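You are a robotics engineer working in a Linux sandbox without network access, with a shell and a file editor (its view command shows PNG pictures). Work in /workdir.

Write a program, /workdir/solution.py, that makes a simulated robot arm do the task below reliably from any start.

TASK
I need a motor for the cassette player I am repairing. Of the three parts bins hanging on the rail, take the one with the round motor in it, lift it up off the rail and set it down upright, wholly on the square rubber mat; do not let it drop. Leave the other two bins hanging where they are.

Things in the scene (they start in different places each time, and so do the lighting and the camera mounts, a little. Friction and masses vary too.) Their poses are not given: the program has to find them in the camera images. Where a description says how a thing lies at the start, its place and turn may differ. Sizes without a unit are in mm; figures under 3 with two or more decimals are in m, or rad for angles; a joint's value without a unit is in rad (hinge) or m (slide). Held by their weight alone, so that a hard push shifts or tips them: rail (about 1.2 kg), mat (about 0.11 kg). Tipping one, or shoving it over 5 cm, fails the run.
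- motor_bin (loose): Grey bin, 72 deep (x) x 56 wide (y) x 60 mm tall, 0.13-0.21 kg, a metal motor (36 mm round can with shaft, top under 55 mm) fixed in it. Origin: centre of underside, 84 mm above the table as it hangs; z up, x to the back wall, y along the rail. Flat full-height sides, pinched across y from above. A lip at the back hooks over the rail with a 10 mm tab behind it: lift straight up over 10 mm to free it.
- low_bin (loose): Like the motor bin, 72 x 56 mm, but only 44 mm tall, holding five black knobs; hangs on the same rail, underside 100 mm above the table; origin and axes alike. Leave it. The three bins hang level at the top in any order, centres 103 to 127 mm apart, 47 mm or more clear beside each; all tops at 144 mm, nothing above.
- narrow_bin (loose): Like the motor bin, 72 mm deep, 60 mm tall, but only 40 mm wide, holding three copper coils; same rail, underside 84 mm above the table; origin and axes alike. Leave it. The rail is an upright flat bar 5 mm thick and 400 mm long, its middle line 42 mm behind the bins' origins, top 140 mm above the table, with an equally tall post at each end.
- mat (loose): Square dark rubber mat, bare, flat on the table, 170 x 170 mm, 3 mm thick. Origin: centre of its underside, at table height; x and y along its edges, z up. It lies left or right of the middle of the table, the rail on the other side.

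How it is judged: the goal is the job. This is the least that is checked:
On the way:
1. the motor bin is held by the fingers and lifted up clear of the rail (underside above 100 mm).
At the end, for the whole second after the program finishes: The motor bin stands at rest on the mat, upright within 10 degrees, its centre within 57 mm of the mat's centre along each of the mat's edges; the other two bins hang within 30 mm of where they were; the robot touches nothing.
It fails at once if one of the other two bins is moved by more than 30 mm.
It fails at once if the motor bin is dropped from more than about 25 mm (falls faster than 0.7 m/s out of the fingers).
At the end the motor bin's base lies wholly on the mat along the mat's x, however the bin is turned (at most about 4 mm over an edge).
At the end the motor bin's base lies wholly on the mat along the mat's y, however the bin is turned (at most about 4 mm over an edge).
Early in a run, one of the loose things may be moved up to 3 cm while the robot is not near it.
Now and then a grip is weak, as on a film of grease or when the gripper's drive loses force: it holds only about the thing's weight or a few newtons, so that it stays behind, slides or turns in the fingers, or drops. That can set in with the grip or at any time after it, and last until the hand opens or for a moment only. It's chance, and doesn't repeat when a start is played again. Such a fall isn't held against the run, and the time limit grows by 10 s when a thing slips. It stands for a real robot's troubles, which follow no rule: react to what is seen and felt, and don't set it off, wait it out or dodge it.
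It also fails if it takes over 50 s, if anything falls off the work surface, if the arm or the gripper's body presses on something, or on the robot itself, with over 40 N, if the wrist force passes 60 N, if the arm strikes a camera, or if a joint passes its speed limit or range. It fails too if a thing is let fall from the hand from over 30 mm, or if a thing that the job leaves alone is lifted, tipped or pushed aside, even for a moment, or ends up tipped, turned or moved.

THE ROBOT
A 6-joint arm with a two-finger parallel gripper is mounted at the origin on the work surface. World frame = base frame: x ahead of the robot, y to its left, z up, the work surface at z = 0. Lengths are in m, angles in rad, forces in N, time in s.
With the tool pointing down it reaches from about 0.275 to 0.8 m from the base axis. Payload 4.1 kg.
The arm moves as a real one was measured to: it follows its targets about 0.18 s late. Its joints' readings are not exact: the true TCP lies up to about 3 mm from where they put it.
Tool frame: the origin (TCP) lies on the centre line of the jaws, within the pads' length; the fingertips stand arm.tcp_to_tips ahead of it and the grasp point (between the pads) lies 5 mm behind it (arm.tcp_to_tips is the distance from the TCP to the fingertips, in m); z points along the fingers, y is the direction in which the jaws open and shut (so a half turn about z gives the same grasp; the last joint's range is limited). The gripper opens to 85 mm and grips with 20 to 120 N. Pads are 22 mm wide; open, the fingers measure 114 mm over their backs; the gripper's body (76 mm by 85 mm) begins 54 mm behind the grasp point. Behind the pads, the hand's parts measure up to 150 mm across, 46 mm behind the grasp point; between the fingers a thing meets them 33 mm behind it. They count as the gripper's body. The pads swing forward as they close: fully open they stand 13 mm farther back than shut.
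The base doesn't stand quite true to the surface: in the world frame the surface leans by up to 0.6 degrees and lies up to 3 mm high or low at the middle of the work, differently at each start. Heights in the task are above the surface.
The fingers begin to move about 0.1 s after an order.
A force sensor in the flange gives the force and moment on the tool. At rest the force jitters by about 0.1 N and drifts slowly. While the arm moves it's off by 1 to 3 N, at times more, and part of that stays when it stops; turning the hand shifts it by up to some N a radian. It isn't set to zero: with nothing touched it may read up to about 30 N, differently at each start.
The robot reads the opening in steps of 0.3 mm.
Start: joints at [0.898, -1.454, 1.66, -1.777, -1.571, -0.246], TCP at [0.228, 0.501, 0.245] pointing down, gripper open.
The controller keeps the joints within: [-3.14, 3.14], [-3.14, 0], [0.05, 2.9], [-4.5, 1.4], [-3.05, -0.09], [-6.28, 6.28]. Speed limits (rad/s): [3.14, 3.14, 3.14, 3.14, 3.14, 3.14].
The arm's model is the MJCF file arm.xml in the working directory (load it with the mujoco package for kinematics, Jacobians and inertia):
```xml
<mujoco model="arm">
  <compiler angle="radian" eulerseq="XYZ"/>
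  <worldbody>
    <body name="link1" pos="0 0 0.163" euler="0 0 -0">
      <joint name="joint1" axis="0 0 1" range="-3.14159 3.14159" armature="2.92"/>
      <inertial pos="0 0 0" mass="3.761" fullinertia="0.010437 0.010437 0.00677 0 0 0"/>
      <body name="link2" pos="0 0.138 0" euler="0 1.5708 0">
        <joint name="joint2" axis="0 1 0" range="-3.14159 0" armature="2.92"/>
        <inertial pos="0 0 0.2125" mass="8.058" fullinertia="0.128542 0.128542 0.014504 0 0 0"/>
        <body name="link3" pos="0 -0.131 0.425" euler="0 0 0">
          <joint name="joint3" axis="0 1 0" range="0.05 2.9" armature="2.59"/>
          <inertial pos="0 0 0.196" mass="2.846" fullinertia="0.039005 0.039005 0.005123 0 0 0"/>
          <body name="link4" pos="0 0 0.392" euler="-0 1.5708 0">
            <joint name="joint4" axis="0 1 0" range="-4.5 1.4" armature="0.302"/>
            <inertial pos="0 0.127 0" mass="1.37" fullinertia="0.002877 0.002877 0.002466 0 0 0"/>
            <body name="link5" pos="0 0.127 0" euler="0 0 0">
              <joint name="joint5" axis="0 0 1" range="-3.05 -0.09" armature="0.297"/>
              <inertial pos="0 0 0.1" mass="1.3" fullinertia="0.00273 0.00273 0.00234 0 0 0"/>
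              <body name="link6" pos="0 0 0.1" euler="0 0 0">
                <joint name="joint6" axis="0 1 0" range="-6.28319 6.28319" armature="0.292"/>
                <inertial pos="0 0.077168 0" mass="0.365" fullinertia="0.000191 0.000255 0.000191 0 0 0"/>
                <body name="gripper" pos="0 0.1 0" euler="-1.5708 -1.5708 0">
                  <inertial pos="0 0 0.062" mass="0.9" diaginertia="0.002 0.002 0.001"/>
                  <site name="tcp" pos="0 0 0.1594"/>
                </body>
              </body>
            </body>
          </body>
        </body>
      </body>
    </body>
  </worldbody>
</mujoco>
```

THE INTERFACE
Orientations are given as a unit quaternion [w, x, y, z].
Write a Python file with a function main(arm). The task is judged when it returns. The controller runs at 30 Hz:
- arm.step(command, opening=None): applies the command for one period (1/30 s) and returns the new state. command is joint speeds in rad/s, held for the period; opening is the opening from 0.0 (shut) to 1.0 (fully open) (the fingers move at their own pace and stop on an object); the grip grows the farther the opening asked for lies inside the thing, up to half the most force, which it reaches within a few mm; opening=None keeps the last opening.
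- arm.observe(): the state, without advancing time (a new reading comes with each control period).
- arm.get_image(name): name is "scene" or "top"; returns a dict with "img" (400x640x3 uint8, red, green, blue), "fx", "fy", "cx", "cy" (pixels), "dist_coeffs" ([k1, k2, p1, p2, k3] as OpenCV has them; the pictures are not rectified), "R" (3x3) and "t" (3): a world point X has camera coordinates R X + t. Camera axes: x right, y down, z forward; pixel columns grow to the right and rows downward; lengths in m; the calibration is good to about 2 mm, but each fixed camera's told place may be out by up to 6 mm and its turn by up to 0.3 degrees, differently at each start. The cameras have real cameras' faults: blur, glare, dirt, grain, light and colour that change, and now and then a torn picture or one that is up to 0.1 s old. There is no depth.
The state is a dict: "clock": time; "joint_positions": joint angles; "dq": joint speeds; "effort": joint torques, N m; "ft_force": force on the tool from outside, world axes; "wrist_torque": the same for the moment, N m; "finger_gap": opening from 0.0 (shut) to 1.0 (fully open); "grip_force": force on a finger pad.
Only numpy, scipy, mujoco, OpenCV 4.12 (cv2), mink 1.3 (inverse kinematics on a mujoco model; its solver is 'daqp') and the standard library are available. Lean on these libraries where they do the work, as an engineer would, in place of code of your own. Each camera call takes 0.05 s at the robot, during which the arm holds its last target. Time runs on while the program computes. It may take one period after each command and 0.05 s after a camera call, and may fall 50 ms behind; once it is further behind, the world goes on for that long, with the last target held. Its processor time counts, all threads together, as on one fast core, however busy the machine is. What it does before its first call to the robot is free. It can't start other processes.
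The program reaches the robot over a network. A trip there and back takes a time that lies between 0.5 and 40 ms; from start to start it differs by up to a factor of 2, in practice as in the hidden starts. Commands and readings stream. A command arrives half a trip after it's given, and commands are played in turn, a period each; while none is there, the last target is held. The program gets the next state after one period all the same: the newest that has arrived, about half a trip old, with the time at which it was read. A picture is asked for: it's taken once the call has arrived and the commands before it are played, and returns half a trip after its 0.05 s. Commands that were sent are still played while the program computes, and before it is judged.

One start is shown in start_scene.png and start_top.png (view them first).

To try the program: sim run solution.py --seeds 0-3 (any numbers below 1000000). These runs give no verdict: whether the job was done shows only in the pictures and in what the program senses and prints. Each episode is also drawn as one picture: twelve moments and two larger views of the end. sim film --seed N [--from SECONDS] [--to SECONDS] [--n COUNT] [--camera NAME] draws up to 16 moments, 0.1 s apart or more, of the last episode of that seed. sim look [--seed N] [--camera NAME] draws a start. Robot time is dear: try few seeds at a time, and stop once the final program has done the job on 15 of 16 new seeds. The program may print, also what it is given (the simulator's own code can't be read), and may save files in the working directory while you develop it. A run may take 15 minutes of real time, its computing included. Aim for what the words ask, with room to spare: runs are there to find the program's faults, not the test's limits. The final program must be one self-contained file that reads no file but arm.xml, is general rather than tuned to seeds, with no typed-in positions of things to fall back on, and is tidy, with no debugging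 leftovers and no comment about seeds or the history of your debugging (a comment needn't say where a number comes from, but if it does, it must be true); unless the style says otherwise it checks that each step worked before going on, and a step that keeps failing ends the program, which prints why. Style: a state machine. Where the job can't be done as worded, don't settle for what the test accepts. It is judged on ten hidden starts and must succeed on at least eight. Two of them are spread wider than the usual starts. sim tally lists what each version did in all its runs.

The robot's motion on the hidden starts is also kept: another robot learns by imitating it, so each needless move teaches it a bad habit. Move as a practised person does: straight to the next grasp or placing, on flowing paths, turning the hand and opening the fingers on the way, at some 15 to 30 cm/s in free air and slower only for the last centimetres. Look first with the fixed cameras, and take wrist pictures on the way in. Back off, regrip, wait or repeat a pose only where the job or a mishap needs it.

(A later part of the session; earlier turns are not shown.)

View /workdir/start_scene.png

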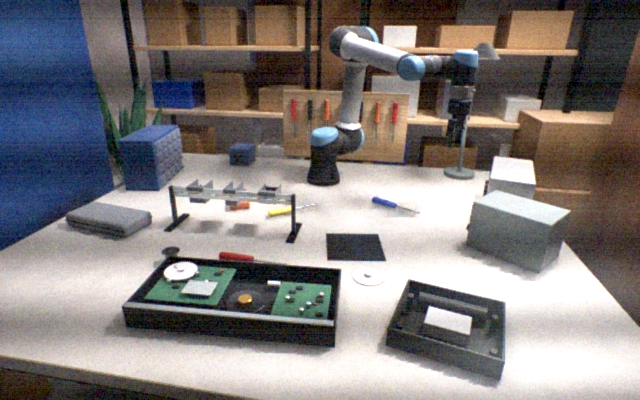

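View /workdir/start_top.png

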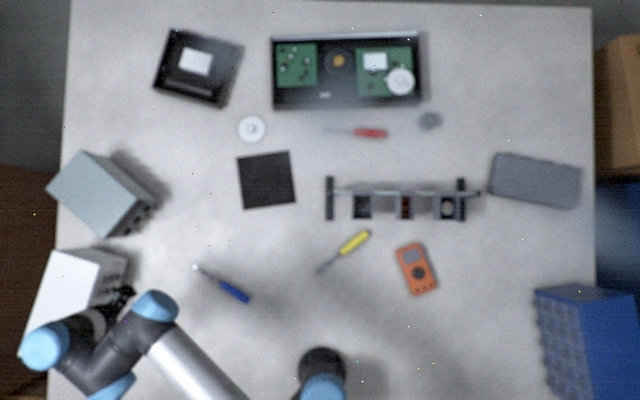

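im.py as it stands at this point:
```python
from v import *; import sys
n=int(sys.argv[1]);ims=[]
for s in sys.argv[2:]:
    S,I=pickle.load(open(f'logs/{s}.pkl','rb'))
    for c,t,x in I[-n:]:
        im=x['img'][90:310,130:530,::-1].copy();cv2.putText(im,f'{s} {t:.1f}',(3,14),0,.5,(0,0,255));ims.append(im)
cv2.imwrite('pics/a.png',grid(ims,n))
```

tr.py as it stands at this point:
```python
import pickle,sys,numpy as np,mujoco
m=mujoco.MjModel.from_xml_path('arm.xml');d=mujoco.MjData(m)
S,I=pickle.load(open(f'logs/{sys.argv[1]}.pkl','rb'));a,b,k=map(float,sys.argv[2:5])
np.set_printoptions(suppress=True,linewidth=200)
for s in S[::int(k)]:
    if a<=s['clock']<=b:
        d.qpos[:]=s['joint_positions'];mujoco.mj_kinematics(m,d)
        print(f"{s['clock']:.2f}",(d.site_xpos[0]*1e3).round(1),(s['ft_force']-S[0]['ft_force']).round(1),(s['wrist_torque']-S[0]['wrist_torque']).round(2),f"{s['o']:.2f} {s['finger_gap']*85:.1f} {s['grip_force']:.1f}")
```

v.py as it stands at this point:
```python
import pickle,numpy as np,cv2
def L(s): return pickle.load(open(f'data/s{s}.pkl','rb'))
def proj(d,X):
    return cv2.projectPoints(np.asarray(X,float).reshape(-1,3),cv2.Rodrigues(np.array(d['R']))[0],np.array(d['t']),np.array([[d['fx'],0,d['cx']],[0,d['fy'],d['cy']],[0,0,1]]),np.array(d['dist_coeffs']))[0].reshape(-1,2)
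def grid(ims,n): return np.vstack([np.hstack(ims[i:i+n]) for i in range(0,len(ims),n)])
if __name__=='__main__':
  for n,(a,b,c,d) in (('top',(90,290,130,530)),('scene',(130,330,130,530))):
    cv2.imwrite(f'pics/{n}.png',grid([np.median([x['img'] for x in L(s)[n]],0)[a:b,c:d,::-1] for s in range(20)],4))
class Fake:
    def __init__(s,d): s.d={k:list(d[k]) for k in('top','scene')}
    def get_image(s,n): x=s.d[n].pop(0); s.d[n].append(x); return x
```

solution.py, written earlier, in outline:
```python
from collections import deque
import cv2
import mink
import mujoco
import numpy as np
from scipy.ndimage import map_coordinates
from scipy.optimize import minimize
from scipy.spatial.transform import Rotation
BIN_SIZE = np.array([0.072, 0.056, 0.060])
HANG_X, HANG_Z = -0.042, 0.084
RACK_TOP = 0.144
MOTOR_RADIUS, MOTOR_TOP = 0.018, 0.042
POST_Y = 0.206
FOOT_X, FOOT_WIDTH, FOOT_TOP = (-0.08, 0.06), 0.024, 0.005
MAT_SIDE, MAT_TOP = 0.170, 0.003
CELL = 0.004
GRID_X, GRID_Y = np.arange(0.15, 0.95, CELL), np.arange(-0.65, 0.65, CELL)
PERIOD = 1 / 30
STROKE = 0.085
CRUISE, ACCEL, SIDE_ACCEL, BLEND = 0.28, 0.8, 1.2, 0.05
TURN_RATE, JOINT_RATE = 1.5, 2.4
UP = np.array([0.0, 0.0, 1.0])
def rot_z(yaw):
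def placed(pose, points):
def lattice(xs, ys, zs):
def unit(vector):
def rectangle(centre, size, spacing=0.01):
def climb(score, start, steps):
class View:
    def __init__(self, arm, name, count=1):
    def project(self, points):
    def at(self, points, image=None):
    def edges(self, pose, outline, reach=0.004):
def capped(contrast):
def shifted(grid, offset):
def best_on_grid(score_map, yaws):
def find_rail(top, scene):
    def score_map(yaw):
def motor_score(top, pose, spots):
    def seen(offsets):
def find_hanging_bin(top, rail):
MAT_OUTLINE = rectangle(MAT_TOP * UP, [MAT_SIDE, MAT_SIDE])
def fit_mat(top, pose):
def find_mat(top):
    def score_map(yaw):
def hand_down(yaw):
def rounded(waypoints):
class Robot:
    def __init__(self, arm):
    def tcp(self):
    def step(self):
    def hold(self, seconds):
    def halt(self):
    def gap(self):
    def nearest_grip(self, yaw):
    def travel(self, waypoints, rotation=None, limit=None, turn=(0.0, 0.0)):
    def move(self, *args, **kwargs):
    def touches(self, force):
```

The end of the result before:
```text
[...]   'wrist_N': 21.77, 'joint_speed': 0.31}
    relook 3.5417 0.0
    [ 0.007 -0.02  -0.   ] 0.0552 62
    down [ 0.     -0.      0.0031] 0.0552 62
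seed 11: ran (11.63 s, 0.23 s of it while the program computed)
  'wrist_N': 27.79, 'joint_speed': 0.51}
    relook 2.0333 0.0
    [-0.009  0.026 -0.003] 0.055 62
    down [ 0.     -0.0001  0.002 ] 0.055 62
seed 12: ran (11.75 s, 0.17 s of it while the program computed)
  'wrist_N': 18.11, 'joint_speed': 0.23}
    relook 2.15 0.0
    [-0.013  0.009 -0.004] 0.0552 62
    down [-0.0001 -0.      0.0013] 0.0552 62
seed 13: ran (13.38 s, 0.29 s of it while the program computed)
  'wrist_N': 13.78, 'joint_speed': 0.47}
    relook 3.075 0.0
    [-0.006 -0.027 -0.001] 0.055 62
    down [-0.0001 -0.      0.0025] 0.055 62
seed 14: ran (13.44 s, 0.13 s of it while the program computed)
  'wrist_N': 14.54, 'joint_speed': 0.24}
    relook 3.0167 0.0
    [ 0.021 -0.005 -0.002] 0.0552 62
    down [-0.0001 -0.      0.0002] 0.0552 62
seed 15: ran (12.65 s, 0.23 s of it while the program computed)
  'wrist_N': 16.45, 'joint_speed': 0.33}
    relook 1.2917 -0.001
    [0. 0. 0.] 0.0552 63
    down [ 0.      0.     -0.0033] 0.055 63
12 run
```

```bash
cd /workdir; python im.py 4 6 9 15 5 7; python tr.py 6 3.3 9.6 3; python tr.py 9 3.5 9 1 | awk '$NF<61 && $NF>1'; python tr.py 11 7.3 8.7 1
```

View /workdir/pics/a.png

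```text
3.34 [575.8 382.  120.6] [ 1.8 -2.  -0.2] [-0.07  0.   -0.44] 0.40 85.1 0.0
3.44 [575.8 382.1 119.5] [ 1.9 -2.4 -0. ] [-0.05  0.01 -0.42] 0.40 78.3 0.0
3.54 [575.8 382.1 119.2] [ 1.8 -2.7  0.1] [-0.06 -0.01 -0.42] 0.40 64.7 0.0
3.64 [576.  382.  119.4] [ 1.6 -4.4  3.4] [-0.47  0.07 -0.32] 0.40 55.2 63.1
3.74 [576.  382.  119.4] [ 1.6 -4.5  3.3] [-0.47  0.08 -0.35] 0.40 55.2 63.2
3.96 [576.  382.  119.3] [ 2.8 -3.9  1.9] [-0.23 -0.13 -0.33] 0.40 55.5 35.6
4.06 [575.8 382.  119.9] [ 2.5 -2.3 -2.1] [ 0.01 -0.17 -0.41] 0.40 55.5 34.8
4.16 [575.7 382.  123.8] [ 2.5 -2.3 -2.5] [-0.   -0.12 -0.42] 0.40 55.5 34.7
4.26 [575.7 382.  130.9] [ 1.3 -2.5 -2.4] [-0.05  0.01 -0.44] 0.40 55.5 34.7
4.36 [575.7 382.  141.7] [ 1.9 -1.5 -2.6] [-0.03  0.02 -0.44] 0.40 55.5 34.7
4.46 [575.8 382.  158.5] [ 1.6 -1.9 -3.7] [-0.04  0.03 -0.44] 0.40 55.5 34.7
4.56 [576.  381.2 181.3] [ 1.5 -2.  -2.1] [ 0.07 -0.   -0.42] 0.40 55.5 34.7
4.66 [575.8 375.8 203.7] [ 1.3 -1.8 -0.6] [ 0.11  0.   -0.44] 0.40 55.5 34.6
4.76 [574.9 363.  220. ] [ 2.  -1.6 -0.2] [ 0.12  0.04 -0.45] 0.40 55.5 34.6
4.86 [573.8 342.2 228.9] [ 1.9 -1.8 -1. ] [ 0.06  0.02 -0.44] 0.40 55.5 34.6
4.96 [572.3 316.8 232.2] [ 1.9 -1.9 -1.7] [-0.01  0.02 -0.43] 0.40 55.5 34.7
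5.06 [570.6 289.6 233.3] [ 2.1 -2.  -0.9] [-0.04  0.03 -0.41] 0.40 55.5 34.7
5.16 [569.  261.9 233.7] [ 2.3 -2.2 -2. ] [-0.04  0.01 -0.43] 0.40 55.5 34.7
5.26 [567.2 234.1 233.7] [ 1.5 -1.9 -2.6] [-0.06  0.04 -0.45] 0.40 55.5 34.7
5.36 [565.5 206.2 233.7] [ 2.7 -1.9 -3.2] [-0.03  0.04 -0.45] 0.40 55.5 34.7
5.46 [563.7 178.3 233.7] [ 2.  -2.7 -1.3] [-0.04  0.04 -0.45] 0.40 55.5 34.7
5.56 [562.  150.3 233.6] [ 2.  -3.3 -1. ] [-0.04  0.04 -0.43] 0.40 55.5 34.7
5.66 [560.2 122.4 233.5] [ 2.4 -1.8 -0.9] [-0.05 -0.   -0.42] 0.40 55.5 34.7
5.76 [558.5  94.5 233.5] [ 0.2 -1.7 -1.2] [-0.05  0.03 -0.45] 0.40 55.5 34.7
5.86 [556.8  66.6 233.4] [ 1.3 -2.1 -2.2] [-0.04  0.02 -0.42] 0.40 55.5 34.7
5.96 [555.   38.7 233.4] [ 1.6 -1.9 -1.2] [-0.02  0.02 -0.44] 0.40 55.5 34.7
6.06 [553.3  10.8 233.3] [ 1.4 -2.3 -1.4] [-0.04  0.01 -0.44] 0.40 55.5 34.7
6.16 [551.5 -17.1 233.3] [ 1.5 -2.3 -2.2] [-0.05  0.02 -0.43] 0.40 55.5 34.7
6.26 [549.8 -45.1 233.2] [ 1.4 -1.7 -0.9] [-0.05  0.03 -0.44] 0.40 55.5 34.7
6.36 [548.1 -73.  233.2] [ 1.7 -1.5 -1.7] [-0.06  0.03 -0.45] 0.40 55.5 34.7
6.46 [ 546.3 -100.9  233.1] [ 1.8 -2.6 -2.2] [-0.05  0.05 -0.44] 0.40 55.5 34.7
6.56 [ 544.6 -128.8  233. ] [ 1.3 -2.7 -1.9] [-0.04  0.03 -0.42] 0.40 55.5 34.7
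6.66 [ 542.8 -156.7  233. ] [ 1.  -2.  -1.9] [-0.03  0.02 -0.44] 0.40 55.5 34.7
6.76 [ 541.1 -184.6  233. ] [ 2.2 -2.1 -2.7] [-0.04  0.01 -0.42] 0.40 55.5 34.7
6.86 [ 539.5 -212.2  232. ] [ 2.1 -3.  -0.4] [-0.13  0.06 -0.43] 0.40 55.5 34.6
6.96 [ 537.9 -236.   226.4] [ 1.7 -3.2  0.3] [-0.2   0.04 -0.44] 0.40 55.5 34.6
7.06 [ 536.7 -252.8  213.3] [ 1.5 -3.3  0.5] [-0.24  0.04 -0.44] 0.40 55.5 34.6
7.16 [ 536.2 -261.7  192.3] [ 2.1 -3.3 -0.6] [-0.19  0.05 -0.42] 0.40 55.5 34.6
7.26 [ 536.  -265.1  166.7] [ 1.7 -2.9 -2. ] [-0.12  0.02 -0.41] 0.40 55.5 34.7
7.36 [ 535.9 -266.2  139.8] [ 1.6 -2.4 -0.5] [-0.09  0.01 -0.42] 0.40 55.5 34.7
7.46 [ 535.7 -266.5  115.1] [ 1.4 -2.9 -2.4] [-0.09  0.07 -0.43] 0.40 55.5 34.7
7.56 [ 535.5 -266.4   96.1] [ 1.5 -3.4 -3.1] [-0.08  0.01 -0.44] 0.40 55.5 34.7
7.66 [ 535.4 -266.4   83.1] [ 1.9 -2.  -1.8] [-0.08  0.03 -0.43] 0.40 55.5 34.7
7.76 [ 535.3 -266.3   74.9] [ 2.2 -2.9 -2.2] [-0.05  0.03 -0.42] 0.40 55.5 34.7
7.86 [ 535.3 -266.4   69.4] [ 1.8 -2.1 -1.8] [-0.04  0.03 -0.44] 0.40 55.5 34.7
7.96 [ 535.3 -266.3   65.2] [ 1.7 -2.6 -1.5] [-0.08  0.06 -0.44] 0.40 55.5 34.7
8.06 [ 535.3 -266.3   61.6] [ 1.6 -2.6 -1.9] [-0.08  0.05 -0.45] 0.40 55.5 34.7
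8.16 [ 535.3 -266.3   58.5] [ 1.2 -2.4 -1.3] [-0.07  0.05 -0.44] 0.40 55.5 34.7
8.26 [ 535.3 -266.3   55.6] [ 2.2 -2.6 -2.2] [-0.05  0.01 -0.43] 0.40 55.5 34.7
8.36 [ 535.3 -266.3   53. ] [ 1.4 -2.5 -1.5] [-0.05  0.04 -0.43] 0.40 55.5 34.7
8.46 [ 535.3 -266.3   50.6] [ 1.4 -2.5 -1.3] [-0.04  0.04 -0.44] 0.40 55.5 34.7
8.56 [ 535.3 -266.3   48.4] [ 1.9 -2.1 -1.3] [-0.06  0.02 -0.43] 0.40 55.5 34.7
8.66 [ 535.3 -266.3   46.4] [ 1.5 -2.3 -1.4] [-0.03  0.02 -0.43] 0.40 55.5 34.7
8.76 [ 535.3 -266.3   44.6] [ 1.7 -2.5 -1.1] [-0.08  0.04 -0.43] 0.40 55.5 34.7
8.86 [ 535.3 -266.3   42.9] [ 1.4 -2.6 -1.4] [-0.06  0.05 -0.43] 0.40 55.5 34.7
8.96 [ 535.3 -266.3   41.3] [ 1.7 -2.4 -1.5] [-0.06  0.04 -0.44] 0.40 55.5 34.7
9.06 [ 535.3 -266.3   39.8] [ 1.8 -2.5 -1.4] [-0.05  0.02 -0.45] 0.40 55.5 34.7
9.16 [ 535.3 -266.3   38.3] [ 1.7 -2.7 -1.6] [-0.05  0.03 -0.44] 0.40 55.5 34.7
9.26 [ 535.4 -266.3   37.1] [ 1.2 -1.5  2.6] [ 0.34  0.16 -0.4 ] 1.00 55.5 35.1
9.36 [ 535.3 -266.3   37.1] [ 1.9 -3.3 -0.1] [-0.07  0.02 -0.4 ] 1.00 62.3 0.0
9.46 [ 535.3 -266.3   37.5] [ 1.7 -3.2 -0. ] [-0.07  0.02 -0.42] 1.00 76.2 0.0
9.56 [ 535.3 -266.4   37.7] [ 1.8 -3.5  0.1] [-0.08  0.01 -0.41] 1.00 84.8 0.0
3.95 [427.1  69.6 119.2] [-7.5 -3.8  6.2] [-1.56  1.99 -0.13] 0.40 69.4 4.0
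3.98 [427.   69.3 119.2] [-4.2 -1.4  4.2] [-0.96  1.16 -0.13] 0.40 64.7 2.4
4.02 [427.1  69.3 119.2] [-3.5  0.   3.7] [-0.75  1.03 -0.14] 0.40 59.9 2.0
4.05 [427.1  69.4 119.2] [-2.5  6.1 15. ] [0.88 0.19 0.18] 0.40 55.2 39.6
6.30 [ 631.9 -132.2  199.4] [-0.4  1.8 -0.8] [-0.02  0.08 -0.17] 0.40 55.2 57.3
6.33 [ 633.4 -133.6  191.6] [-0.7  2.2 -1.3] [ 0.02  0.1  -0.19] 0.40 55.2 54.3
6.37 [ 634.5 -134.7  183.3] [-0.   2.4 -1.6] [ 0.04  0.12 -0.15] 0.40 55.2 53.6
6.40 [ 635.2 -135.4  174.7] [-1.1  2.4 -1.8] [ 0.04  0.15 -0.18] 0.40 55.2 53.3
6.43 [ 635.8 -136.   165.9] [-0.4  2.8 -1.9] [ 0.06  0.15 -0.18] 0.40 55.2 53.3
6.47 [ 636.2 -136.3  156.9] [-0.6  2.6 -1.9] [ 0.05  0.17 -0.15] 0.40 55.2 53.2
6.50 [ 636.4 -136.6  147.9] [ 0.7  3.8 -1.3] [ 0.07  0.19 -0.18] 0.40 55.2 53.2
6.53 [ 636.6 -136.7  138.9] [-0.4  3.9 -2.5] [ 0.08  0.16 -0.17] 0.40 55.2 53.2
6.57 [ 636.7 -136.9  130.3] [-0.9  3.9 -2.4] [ 0.08  0.18 -0.19] 0.40 55.2 53.2
6.60 [ 636.7 -136.9  122. ] [-0.9  2.9 -2.9] [ 0.08  0.17 -0.17] 0.40 55.2 53.2
6.63 [ 636.7 -136.9  114.4] [-0.7  3.9 -2.7] [ 0.08  0.19 -0.19] 0.40 55.2 53.2
6.67 [ 636.6 -136.9  107.4] [-1.3  3.8 -2.5] [ 0.07  0.19 -0.18] 0.40 55.2 53.2
6.70 [ 636.6 -136.9  101.1] [-0.4  2.5 -3.1] [ 0.09  0.18 -0.19] 0.40 55.2 53.2
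6.73 [ 636.5 -136.9   95.5] [-1.2  2.5 -2.7] [ 0.07  0.18 -0.19] 0.40 55.2 53.2
6.77 [ 636.5 -136.9   90.7] [-0.8  2.4 -2.5] [ 0.11  0.18 -0.18] 0.40 55.2 53.2
6.80 [ 636.4 -136.9   86.4] [-0.9  2.5 -2.7] [ 0.09  0.2  -0.19] 0.40 55.2 53.2
6.83 [ 636.4 -136.9   82.8] [-0.9  2.8 -2.5] [ 0.09  0.18 -0.18] 0.40 55.2 53.2
6.87 [ 636.4 -136.9   79.7] [-0.8  2.3 -2.2] [ 0.07  0.17 -0.18] 0.40 55.2 53.2
6.90 [ 636.4 -136.9   77. ] [-0.5  2.8 -2.2] [ 0.1   0.18 -0.18] 0.40 55.2 53.2
6.93 [ 636.4 -136.9   74.6] [-0.6  2.4 -1.8] [ 0.11  0.19 -0.18] 0.40 55.2 53.2
6.97 [ 636.4 -136.9   72.6] [-0.9  2.6 -1.8] [ 0.08  0.18 -0.19] 0.40 55.2 53.2
7.00 [ 636.4 -136.9   70.8] [-1.7  2.6 -1.8] [ 0.08  0.17 -0.18] 0.40 55.2 53.2
7.03 [ 636.4 -136.9   69.2] [-1.2  2.4 -2.4] [ 0.1   0.18 -0.17] 0.40 55.2 53.2
7.07 [ 636.4 -136.9   67.7] [-0.7  3.  -2. ] [ 0.08  0.19 -0.18] 0.40 55.2 53.2
7.10 [ 636.4 -136.9   66.3] [-0.6  2.3 -2.1] [ 0.1   0.2  -0.17] 0.40 55.2 53.2
7.13 [ 636.4 -136.9   65. ] [-0.8  2.8 -2.4] [ 0.08  0.19 -0.18] 0.40 55.2 53.2
7.17 [ 636.4 -136.9   63.8] [-0.7  2.5 -2.1] [ 0.11  0.2  -0.18] 0.40 55.2 53.2
7.20 [ 636.4 -136.9   62.6] [-0.4  2.3 -2.1] [ 0.08  0.2  -0.17] 0.40 55.2 53.2
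7.23 [ 636.4 -136.9   61.5] [-1.   2.6 -2.3] [ 0.1   0.18 -0.17] 0.40 55.2 53.2
7.27 [ 636.4 -136.9   60.4] [-1.   2.7 -2.5] [ 0.1   0.19 -0.18] 0.40 55.2 53.2
7.30 [ 636.4 -136.9   59.4] [-0.9  2.8 -1.9] [ 0.09  0.21 -0.18] 0.40 55.2 53.2
7.33 [ 636.4 -136.9   58.3] [-0.8  2.3 -1.8] [ 0.09  0.19 -0.17] 0.40 55.2 53.2
7.37 [ 636.4 -136.9   57.4] [-1.   1.6 -2. ] [ 0.09  0.17 -0.18] 0.40 55.2 53.2
7.40 [ 636.4 -136.9   56.4] [-1.   2.4 -1.7] [ 0.11  0.2  -0.17] 0.40 55.2 53.2
7.43 [ 636.4 -136.9   55.5] [-0.9  2.6 -1.7] [ 0.1   0.19 -0.17] 0.40 55.2 53.2
7.47 [ 636.4 -136.9   54.6] [-1.   2.5 -1.9] [ 0.1   0.19 -0.17] 0.40 55.2 53.2
7.50 [ 636.4 -136.9   53.7] [-1.1  2.3 -2.1] [ 0.09  0.19 -0.18] 0.40 55.2 53.2
7.53 [ 636.4 -136.9   52.9] [-1.   2.7 -1.9] [ 0.07  0.18 -0.19] 0.40 55.2 53.2
7.57 [ 636.4 -136.9   52.1] [-0.9  2.7 -1.6] [ 0.1   0.18 -0.17] 0.40 55.2 53.2
7.60 [ 636.4 -136.9   51.3] [-1.   2.6 -1.7] [ 0.08  0.17 -0.18] 0.40 55.2 53.2
7.63 [ 636.4 -136.9   50.5] [-1.2  2.9 -2. ] [ 0.08  0.18 -0.17] 0.40 55.2 53.2
7.67 [ 636.4 -136.9   49.8] [-1.   2.5 -1.7] [ 0.09  0.19 -0.16] 0.40 55.2 53.2
7.70 [ 636.4 -136.9   49. ] [-0.8  2.7 -1.8] [ 0.1   0.19 -0.17] 0.40 55.2 53.2
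7.73 [ 636.4 -136.9   48.3] [-0.4  2.6 -1.4] [ 0.1   0.18 -0.17] 0.40 55.2 53.2
7.77 [ 636.4 -136.9   47.6] [-0.8  3.  -1.7] [ 0.09  0.19 -0.18] 0.40 55.2 53.2
7.80 [ 636.4 -136.9   47. ] [-1.   2.9 -2. ] [ 0.08  0.18 -0.17] 0.40 55.2 53.2
7.83 [ 636.4 -136.9   46.3] [-0.6  3.  -2.3] [ 0.1   0.18 -0.17] 0.40 55.2 53.2
7.87 [ 636.4 -136.9   45.7] [-1.   2.5 -2.2] [ 0.08  0.19 -0.19] 0.40 55.2 53.2
7.90 [ 636.4 -136.9   45.1] [-0.9  2.9 -2.1] [ 0.09  0.21 -0.17] 0.40 55.2 53.2
7.93 [ 636.4 -136.9   44.5] [-0.6  2.6 -2. ] [ 0.09  0.2  -0.15] 0.40 55.2 53.2
7.97 [ 636.4 -136.9   43.9] [-0.8  2.5 -1.8] [ 0.11  0.18 -0.19] 0.40 55.2 53.2
8.00 [ 636.4 -136.9   43.4] [-1.   2.7 -1.9] [ 0.07  0.19 -0.18] 0.40 55.2 53.2
8.03 [ 636.4 -136.9   42.8] [-1.   2.2 -2. ] [ 0.09  0.2  -0.19] 0.40 55.2 53.2
8.07 [ 636.4 -136.9   42.3] [-0.8  2.5 -1.7] [ 0.07  0.18 -0.19] 0.40 55.2 53.2
8.10 [ 636.4 -136.9   41.8] [-1.1  2.1 -2.1] [ 0.1   0.18 -0.17] 0.40 55.2 53.2
8.13 [ 636.4 -136.9   41.3] [-1.2  2.6 -2.1] [ 0.09  0.2  -0.17] 0.40 55.2 53.2
8.17 [ 636.4 -136.9   40.8] [-1.3  2.6 -1.7] [ 0.07  0.2  -0.18] 0.40 55.2 53.2
8.20 [ 636.4 -136.9   40.3] [-1.2  2.5 -2.1] [ 0.08  0.16 -0.19] 0.40 55.2 53.2
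8.23 [ 636.4 -136.9   39.8] [-1.1  2.7 -2.1] [ 0.08  0.19 -0.19] 0.40 55.2 53.2
8.27 [ 636.4 -136.9   39.3] [-0.9  2.5 -1.7] [ 0.09  0.2  -0.17] 0.40 55.2 53.3
8.30 [ 636.5 -136.9   38.9] [-0.   1.5  1.3] [-0.23  0.04 -0.14] 0.40 55.2 52.8
8.33 [ 636.7 -137.1   38.6] [-0.6  2.2  4.7] [-0.07  0.14 -0.14] 1.00 55.2 52.9
8.37 [ 636.7 -137.1   38.3] [-1.6  2.3  5.1] [-0.1   0.42 -0.13] 1.00 55.2 53.1
8.40 [ 636.7 -137.1   38.2] [-1.1  2.6  3.8] [-0.09  0.28 -0.15] 1.00 55.2 53.3
7.32 [ 431.  -188.3   58.4] [ 1.4  0.5 -1.4] [ 0.05 -0.05 -0.12] 0.40 55.0 63.6
7.35 [ 431.  -188.3   57.4] [ 1.9  0.8 -2. ] [ 0.01 -0.05 -0.12] 0.40 55.0 63.6
7.38 [ 431.  -188.3   56.5] [ 1.7  0.6 -1.7] [ 0.03 -0.06 -0.14] 0.40 55.0 63.6
7.42 [ 431.  -188.3   55.5] [ 1.7  0.3 -1.5] [ 0.04 -0.05 -0.12] 0.40 55.0 63.6
7.45 [ 431.  -188.3   54.6] [ 1.6  0.9 -1.4] [ 0.04 -0.08 -0.14] 0.40 55.0 63.6
7.48 [ 431.  -188.3   53.8] [ 1.5  0.6 -1.7] [ 0.04 -0.05 -0.12] 0.40 55.0 63.6
7.52 [ 431.  -188.3   52.9] [ 1.5  0.5 -1.4] [ 0.04 -0.06 -0.14] 0.40 55.0 63.6
7.55 [ 431.  -188.3   52.1] [ 1.4  0.5 -1.3] [ 0.04 -0.05 -0.13] 0.40 55.0 63.6
7.58 [ 431.  -188.3   51.3] [ 1.4  0.6 -1.7] [ 0.05 -0.07 -0.13] 0.40 55.0 63.6
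7.62 [ 431.  -188.3   50.6] [ 1.8  0.6 -1.7] [ 0.05 -0.07 -0.12] 0.40 55.0 63.6
7.65 [ 431.  -188.3   49.8] [ 1.9  0.7 -1.2] [ 0.03 -0.06 -0.13] 0.40 55.0 63.6
7.68 [ 431.  -188.3   49.1] [ 1.8  0.6 -1.3] [ 0.02 -0.07 -0.14] 0.40 55.0 63.6
7.72 [ 431.  -188.3   48.4] [ 1.9  1.1 -1.3] [ 0.04 -0.07 -0.16] 0.40 55.0 63.6
7.75 [ 431.  -188.3   47.7] [ 1.8  0.4 -1.3] [ 0.03 -0.07 -0.13] 0.40 55.0 63.6
7.78 [ 431.  -188.3   47. ] [ 2.1  0.5 -1.5] [ 0.04 -0.07 -0.13] 0.40 55.0 63.6
7.82 [ 431.  -188.3   46.4] [ 1.9  0.5 -1.8] [ 0.05 -0.08 -0.13] 0.40 55.0 63.6
7.85 [ 431.  -188.3   45.8] [ 2.   0.8 -2. ] [ 0.04 -0.06 -0.14] 0.40 55.0 63.6
7.88 [ 431.  -188.3   45.2] [ 1.8  0.8 -1.8] [ 0.04 -0.08 -0.13] 0.40 55.0 63.6
7.92 [ 431.  -188.3   44.6] [ 1.6  0.7 -2. ] [ 0.05 -0.07 -0.14] 0.40 55.0 63.6
7.95 [ 431.  -188.3   44. ] [ 1.6  1.  -1.6] [ 0.03 -0.06 -0.12] 0.40 55.0 63.6
7.98 [ 431.  -188.3   43.4] [ 1.6  0.8 -1.6] [ 0.04 -0.06 -0.12] 0.40 55.0 63.6
8.02 [ 431.  -188.3   42.9] [ 1.4  0.7 -1.6] [ 0.04 -0.08 -0.13] 0.40 55.0 63.6
8.05 [ 431.  -188.3   42.4] [ 1.4  0.5 -1.5] [ 0.06 -0.05 -0.13] 0.40 55.0 63.6
8.08 [ 431.  -188.3   41.8] [ 1.8  0.7 -1.5] [ 0.03 -0.07 -0.14] 0.40 55.0 63.6
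8.12 [ 431.  -188.3   41.3] [ 1.8  0.5 -1. ] [ 0.05 -0.06 -0.14] 0.40 55.0 63.6
8.15 [ 431.  -188.3   40.8] [ 2.1  0.5 -1.5] [ 0.03 -0.07 -0.13] 0.40 55.0 63.6
8.18 [ 431.  -188.3   40.3] [ 2.   0.7 -1.4] [ 0.05 -0.07 -0.14] 0.40 55.0 63.6
8.22 [ 431.1 -188.4   40. ] [-0.4  1.3 12.7] [ 0.64  0.9  -0.08] 0.40 55.0 64.9
8.25 [ 431.3 -188.5   39.8] [-4.4  3.4 24.6] [ 1.56  2.16 -0.1 ] 1.00 55.0 66.3
8.28 [ 431.4 -188.7   39.6] [-8.2  5.9 33.8] [ 2.21  3.11 -0.19] 1.00 55.0 67.6
8.32 [ 431.4 -188.7   39.7] [-5.5  4.  24.6] [ 1.59  2.31 -0.16] 1.00 55.0 67.0
8.35 [ 431.3 -188.6   39.6] [ 1.9  0.2 -0.6] [ 0.01 -0.04 -0.12] 1.00 57.3 0.0
8.38 [ 431.2 -188.4   39.5] [1.6 0.4 0.4] [ 0.05 -0.05 -0.13] 1.00 62.0 0.0
8.42 [ 431.2 -188.4   39.5] [1.7 0.3 0.2] [ 0.04 -0.08 -0.13] 1.00 66.8 0.0
8.45 [ 431.1 -188.4   39.6] [1.5 0.2 0.1] [ 0.03 -0.06 -0.13] 1.00 71.5 0.0
8.48 [ 431.1 -188.4   39.7] [1.6 0.7 0.2] [ 0.03 -0.07 -0.12] 1.00 75.9 0.0
8.52 [ 431.1 -188.4   39.8] [ 1.5  0.1 -0. ] [ 0.02 -0.06 -0.14] 1.00 80.1 0.0
8.55 [ 431.1 -188.4   39.8] [1.7 0.5 0.2] [ 0.03 -0.09 -0.12] 1.00 84.0 0.0
8.58 [ 431.2 -188.4   39.9] [1.7 0.7 0.2] [ 0.04 -0.07 -0.13] 1.00 84.8 0.0
8.62 [ 431.1 -188.4   39.9] [1.5 0.4 0.1] [ 0.03 -0.07 -0.12] 1.00 85.1 0.0
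8.65 [ 431.1 -188.4   39.9] [ 1.6  0.4 -0.2] [ 0.04 -0.07 -0.14] 1.00 85.1 0.0
8.68 [ 431.1 -188.4   39.9] [ 1.4  0.6 -0.2] [ 0.04 -0.07 -0.12] 1.00 85.1 0.0
```

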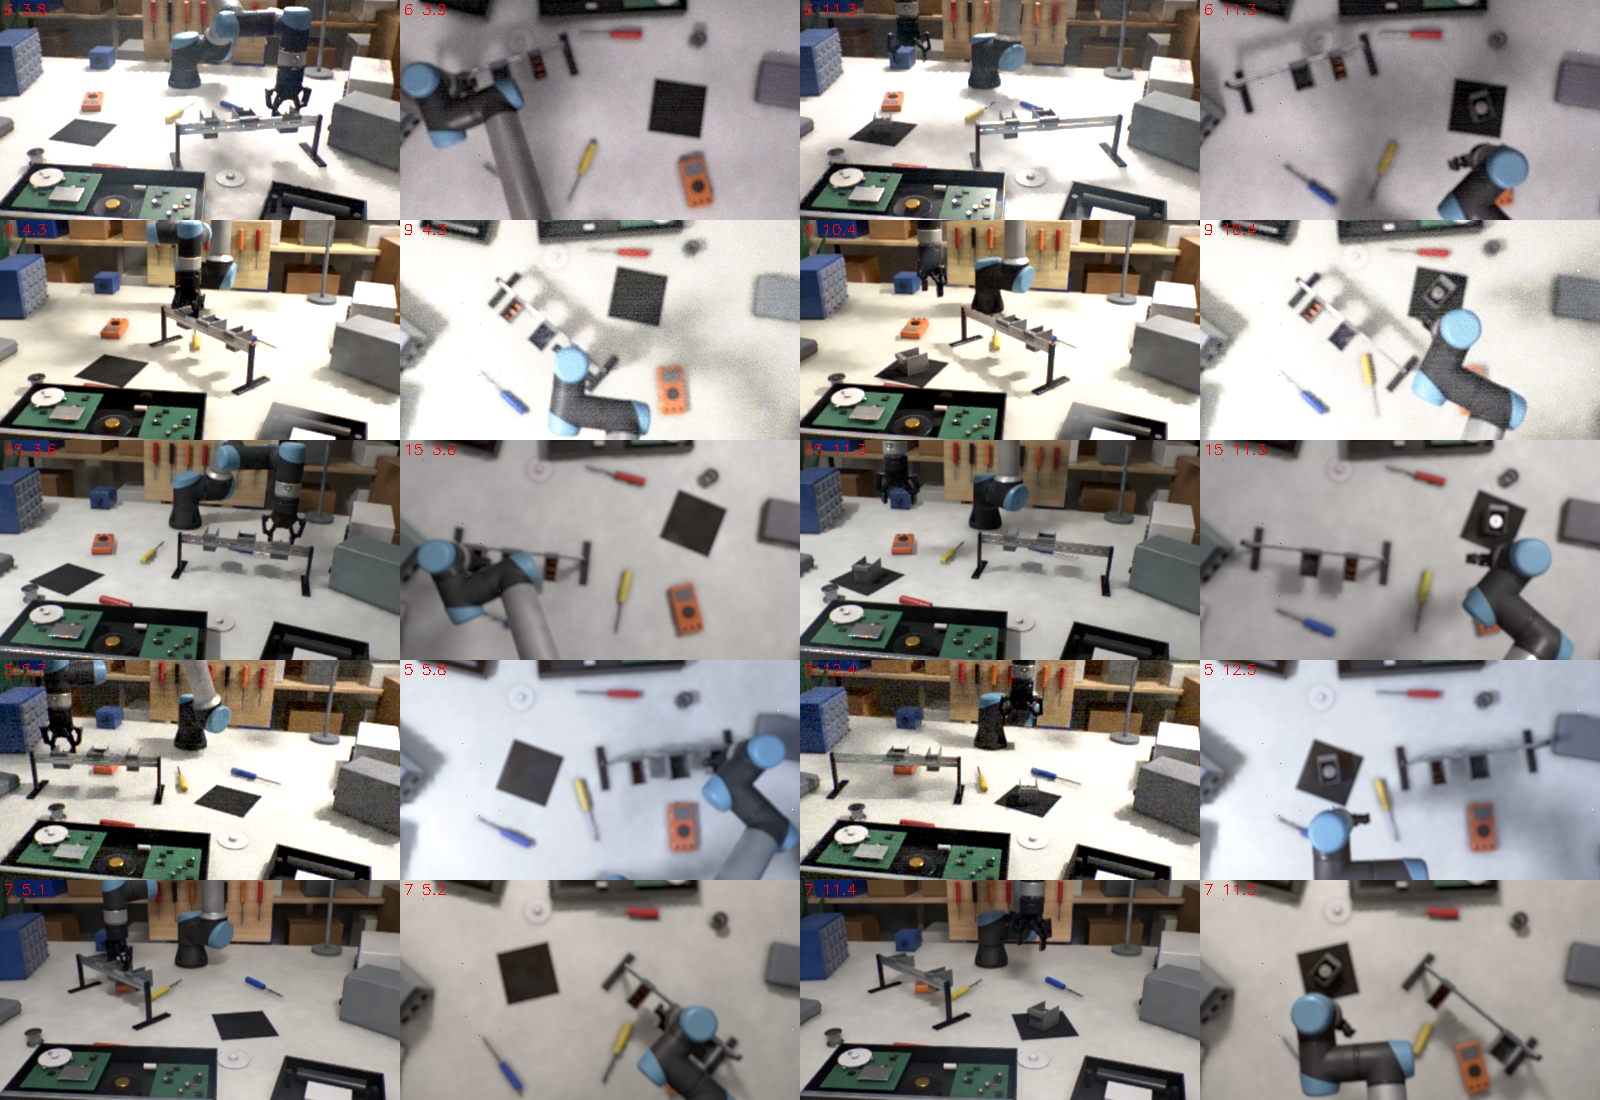

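```bash
cd /workdir; cat > st.py <<'E'
from v import *; from solution import *; import sys
for s in sys.argv[1:]:
    S,I=pickle.load(open(f'logs/{s}.pkl','rb'))
    d={k:[x for n,t,x in I if n==k] for k in('top','scene')};a=Fake(d)
    T,C=View(a,'top',3),View(a,'scene',3);r,b=find_rail(T,C);y=find_hanging_bin(T,r);ey=rot_z(r[2])[:,1]
    E=View(Fake({k:v[-1:] for k,v in d.items()}),'top')
    i=next(i for i,x in enumerate(S) if x['o']<.9);f0=S[i+1]['ft_force']
    j=next(j for j in range(i+2,len(S)) if abs((S[j]['ft_force']-f0)@ey)>1 or S[j]['grip_force']>.3)
    sg=np.sign((S[j]['ft_force']-f0)@ey)
    pk=max(abs((x['ft_force']-f0)@ey) for x in S[i:i+30])
    out=[]
    for yy in(-.115,0,.115):
        if abs(yy-y)<.05: continue
        P=placed(r,lattice(np.arange(-.09,.012,.003),yy+np.arange(-.035,.035,.003),.13));A=T.at(P).ravel()
        u,c=climb(lambda u:np.corrcoef(A,E.at(P+[*u,0]).ravel())[0,1],[0,0],[.002,.002]);out.append(f'{np.linalg.norm(u)*1e3:.1f}({c:.2f})')
    print(s,f"yaw {r[2]:.2f} y {placed(r,[HANG_X,y,0])[1]:.2f} bias {b@ey*1e3:.1f} err {sg*(S[j]['finger_gap']*85-55.2)/2:.1f} sideF {pk:.1f} others moved",*out)
E
python st.py $(seq 0 15)
```

```text
0 yaw -0.39 y 0.34 bias -0.7 err 7.1 sideF 4.9 others moved 3.7(0.97) 2.4(0.98)
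1 yaw 0.31 y -0.07 bias -7.0 err 0.0 sideF 1.8 others moved 1.9(0.98) 2.4(0.97)
2 yaw -0.38 y 0.17 bias 2.0 err -4.7 sideF 3.2 others moved 0.8(0.93) 0.3(1.00)
3 yaw 0.19 y -0.26 bias 1.5 err 2.4 sideF 2.1 others moved 0.4(1.00) 0.5(0.98)
4 yaw -0.20 y 0.27 bias -2.1 err -0.0 sideF 2.8 others moved 1.6(0.98) 2.4(0.96)
5 yaw 0.12 y -0.35 bias -4.1 err 2.4 sideF 2.1 others moved 2.6(0.96) 2.6(0.97)
6 yaw 0.30 y 0.38 bias -1.2 err -0.0 sideF 2.3 others moved 0.3(0.99) 0.9(0.99)
7 yaw -0.67 y -0.19 bias 2.2 err -2.4 sideF 5.5 others moved 0.8(0.98) 0.7(1.00)
8 yaw 0.07 y 0.36 bias 1.2 err 0.0 sideF 3.6 others moved 1.6(0.98) 0.7(0.99)
9 yaw -0.73 y 0.07 bias 0.5 err -7.1 sideF 9.2 others moved 7.1(0.99) 6.8(1.00)
10 yaw -0.18 y -0.43 bias 1.0 err -4.7 sideF 6.3 others moved 3.5(0.99) 5.0(0.98)
11 yaw -0.81 y 0.09 bias -1.2 err 4.7 sideF 4.4 others moved 3.0(0.93) 5.2(0.96)
12 yaw -0.37 y 0.00 bias -2.0 err -0.0 sideF 2.2 others moved 1.4(1.00) 1.5(1.00)
13 yaw -0.52 y -0.20 bias 0.5 err -7.1 sideF 7.0 others moved 2.4(0.96) 3.3(0.98)
14 yaw 0.44 y -0.24 bias -1.7 err 0.0 sideF 3.2 others moved 2.9(0.94) 0.7(1.00)
15 yaw -0.09 y 0.37 bias -1.2 err -2.4 sideF 4.2 others moved 1.5(1.00) 1.2(1.00)
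```

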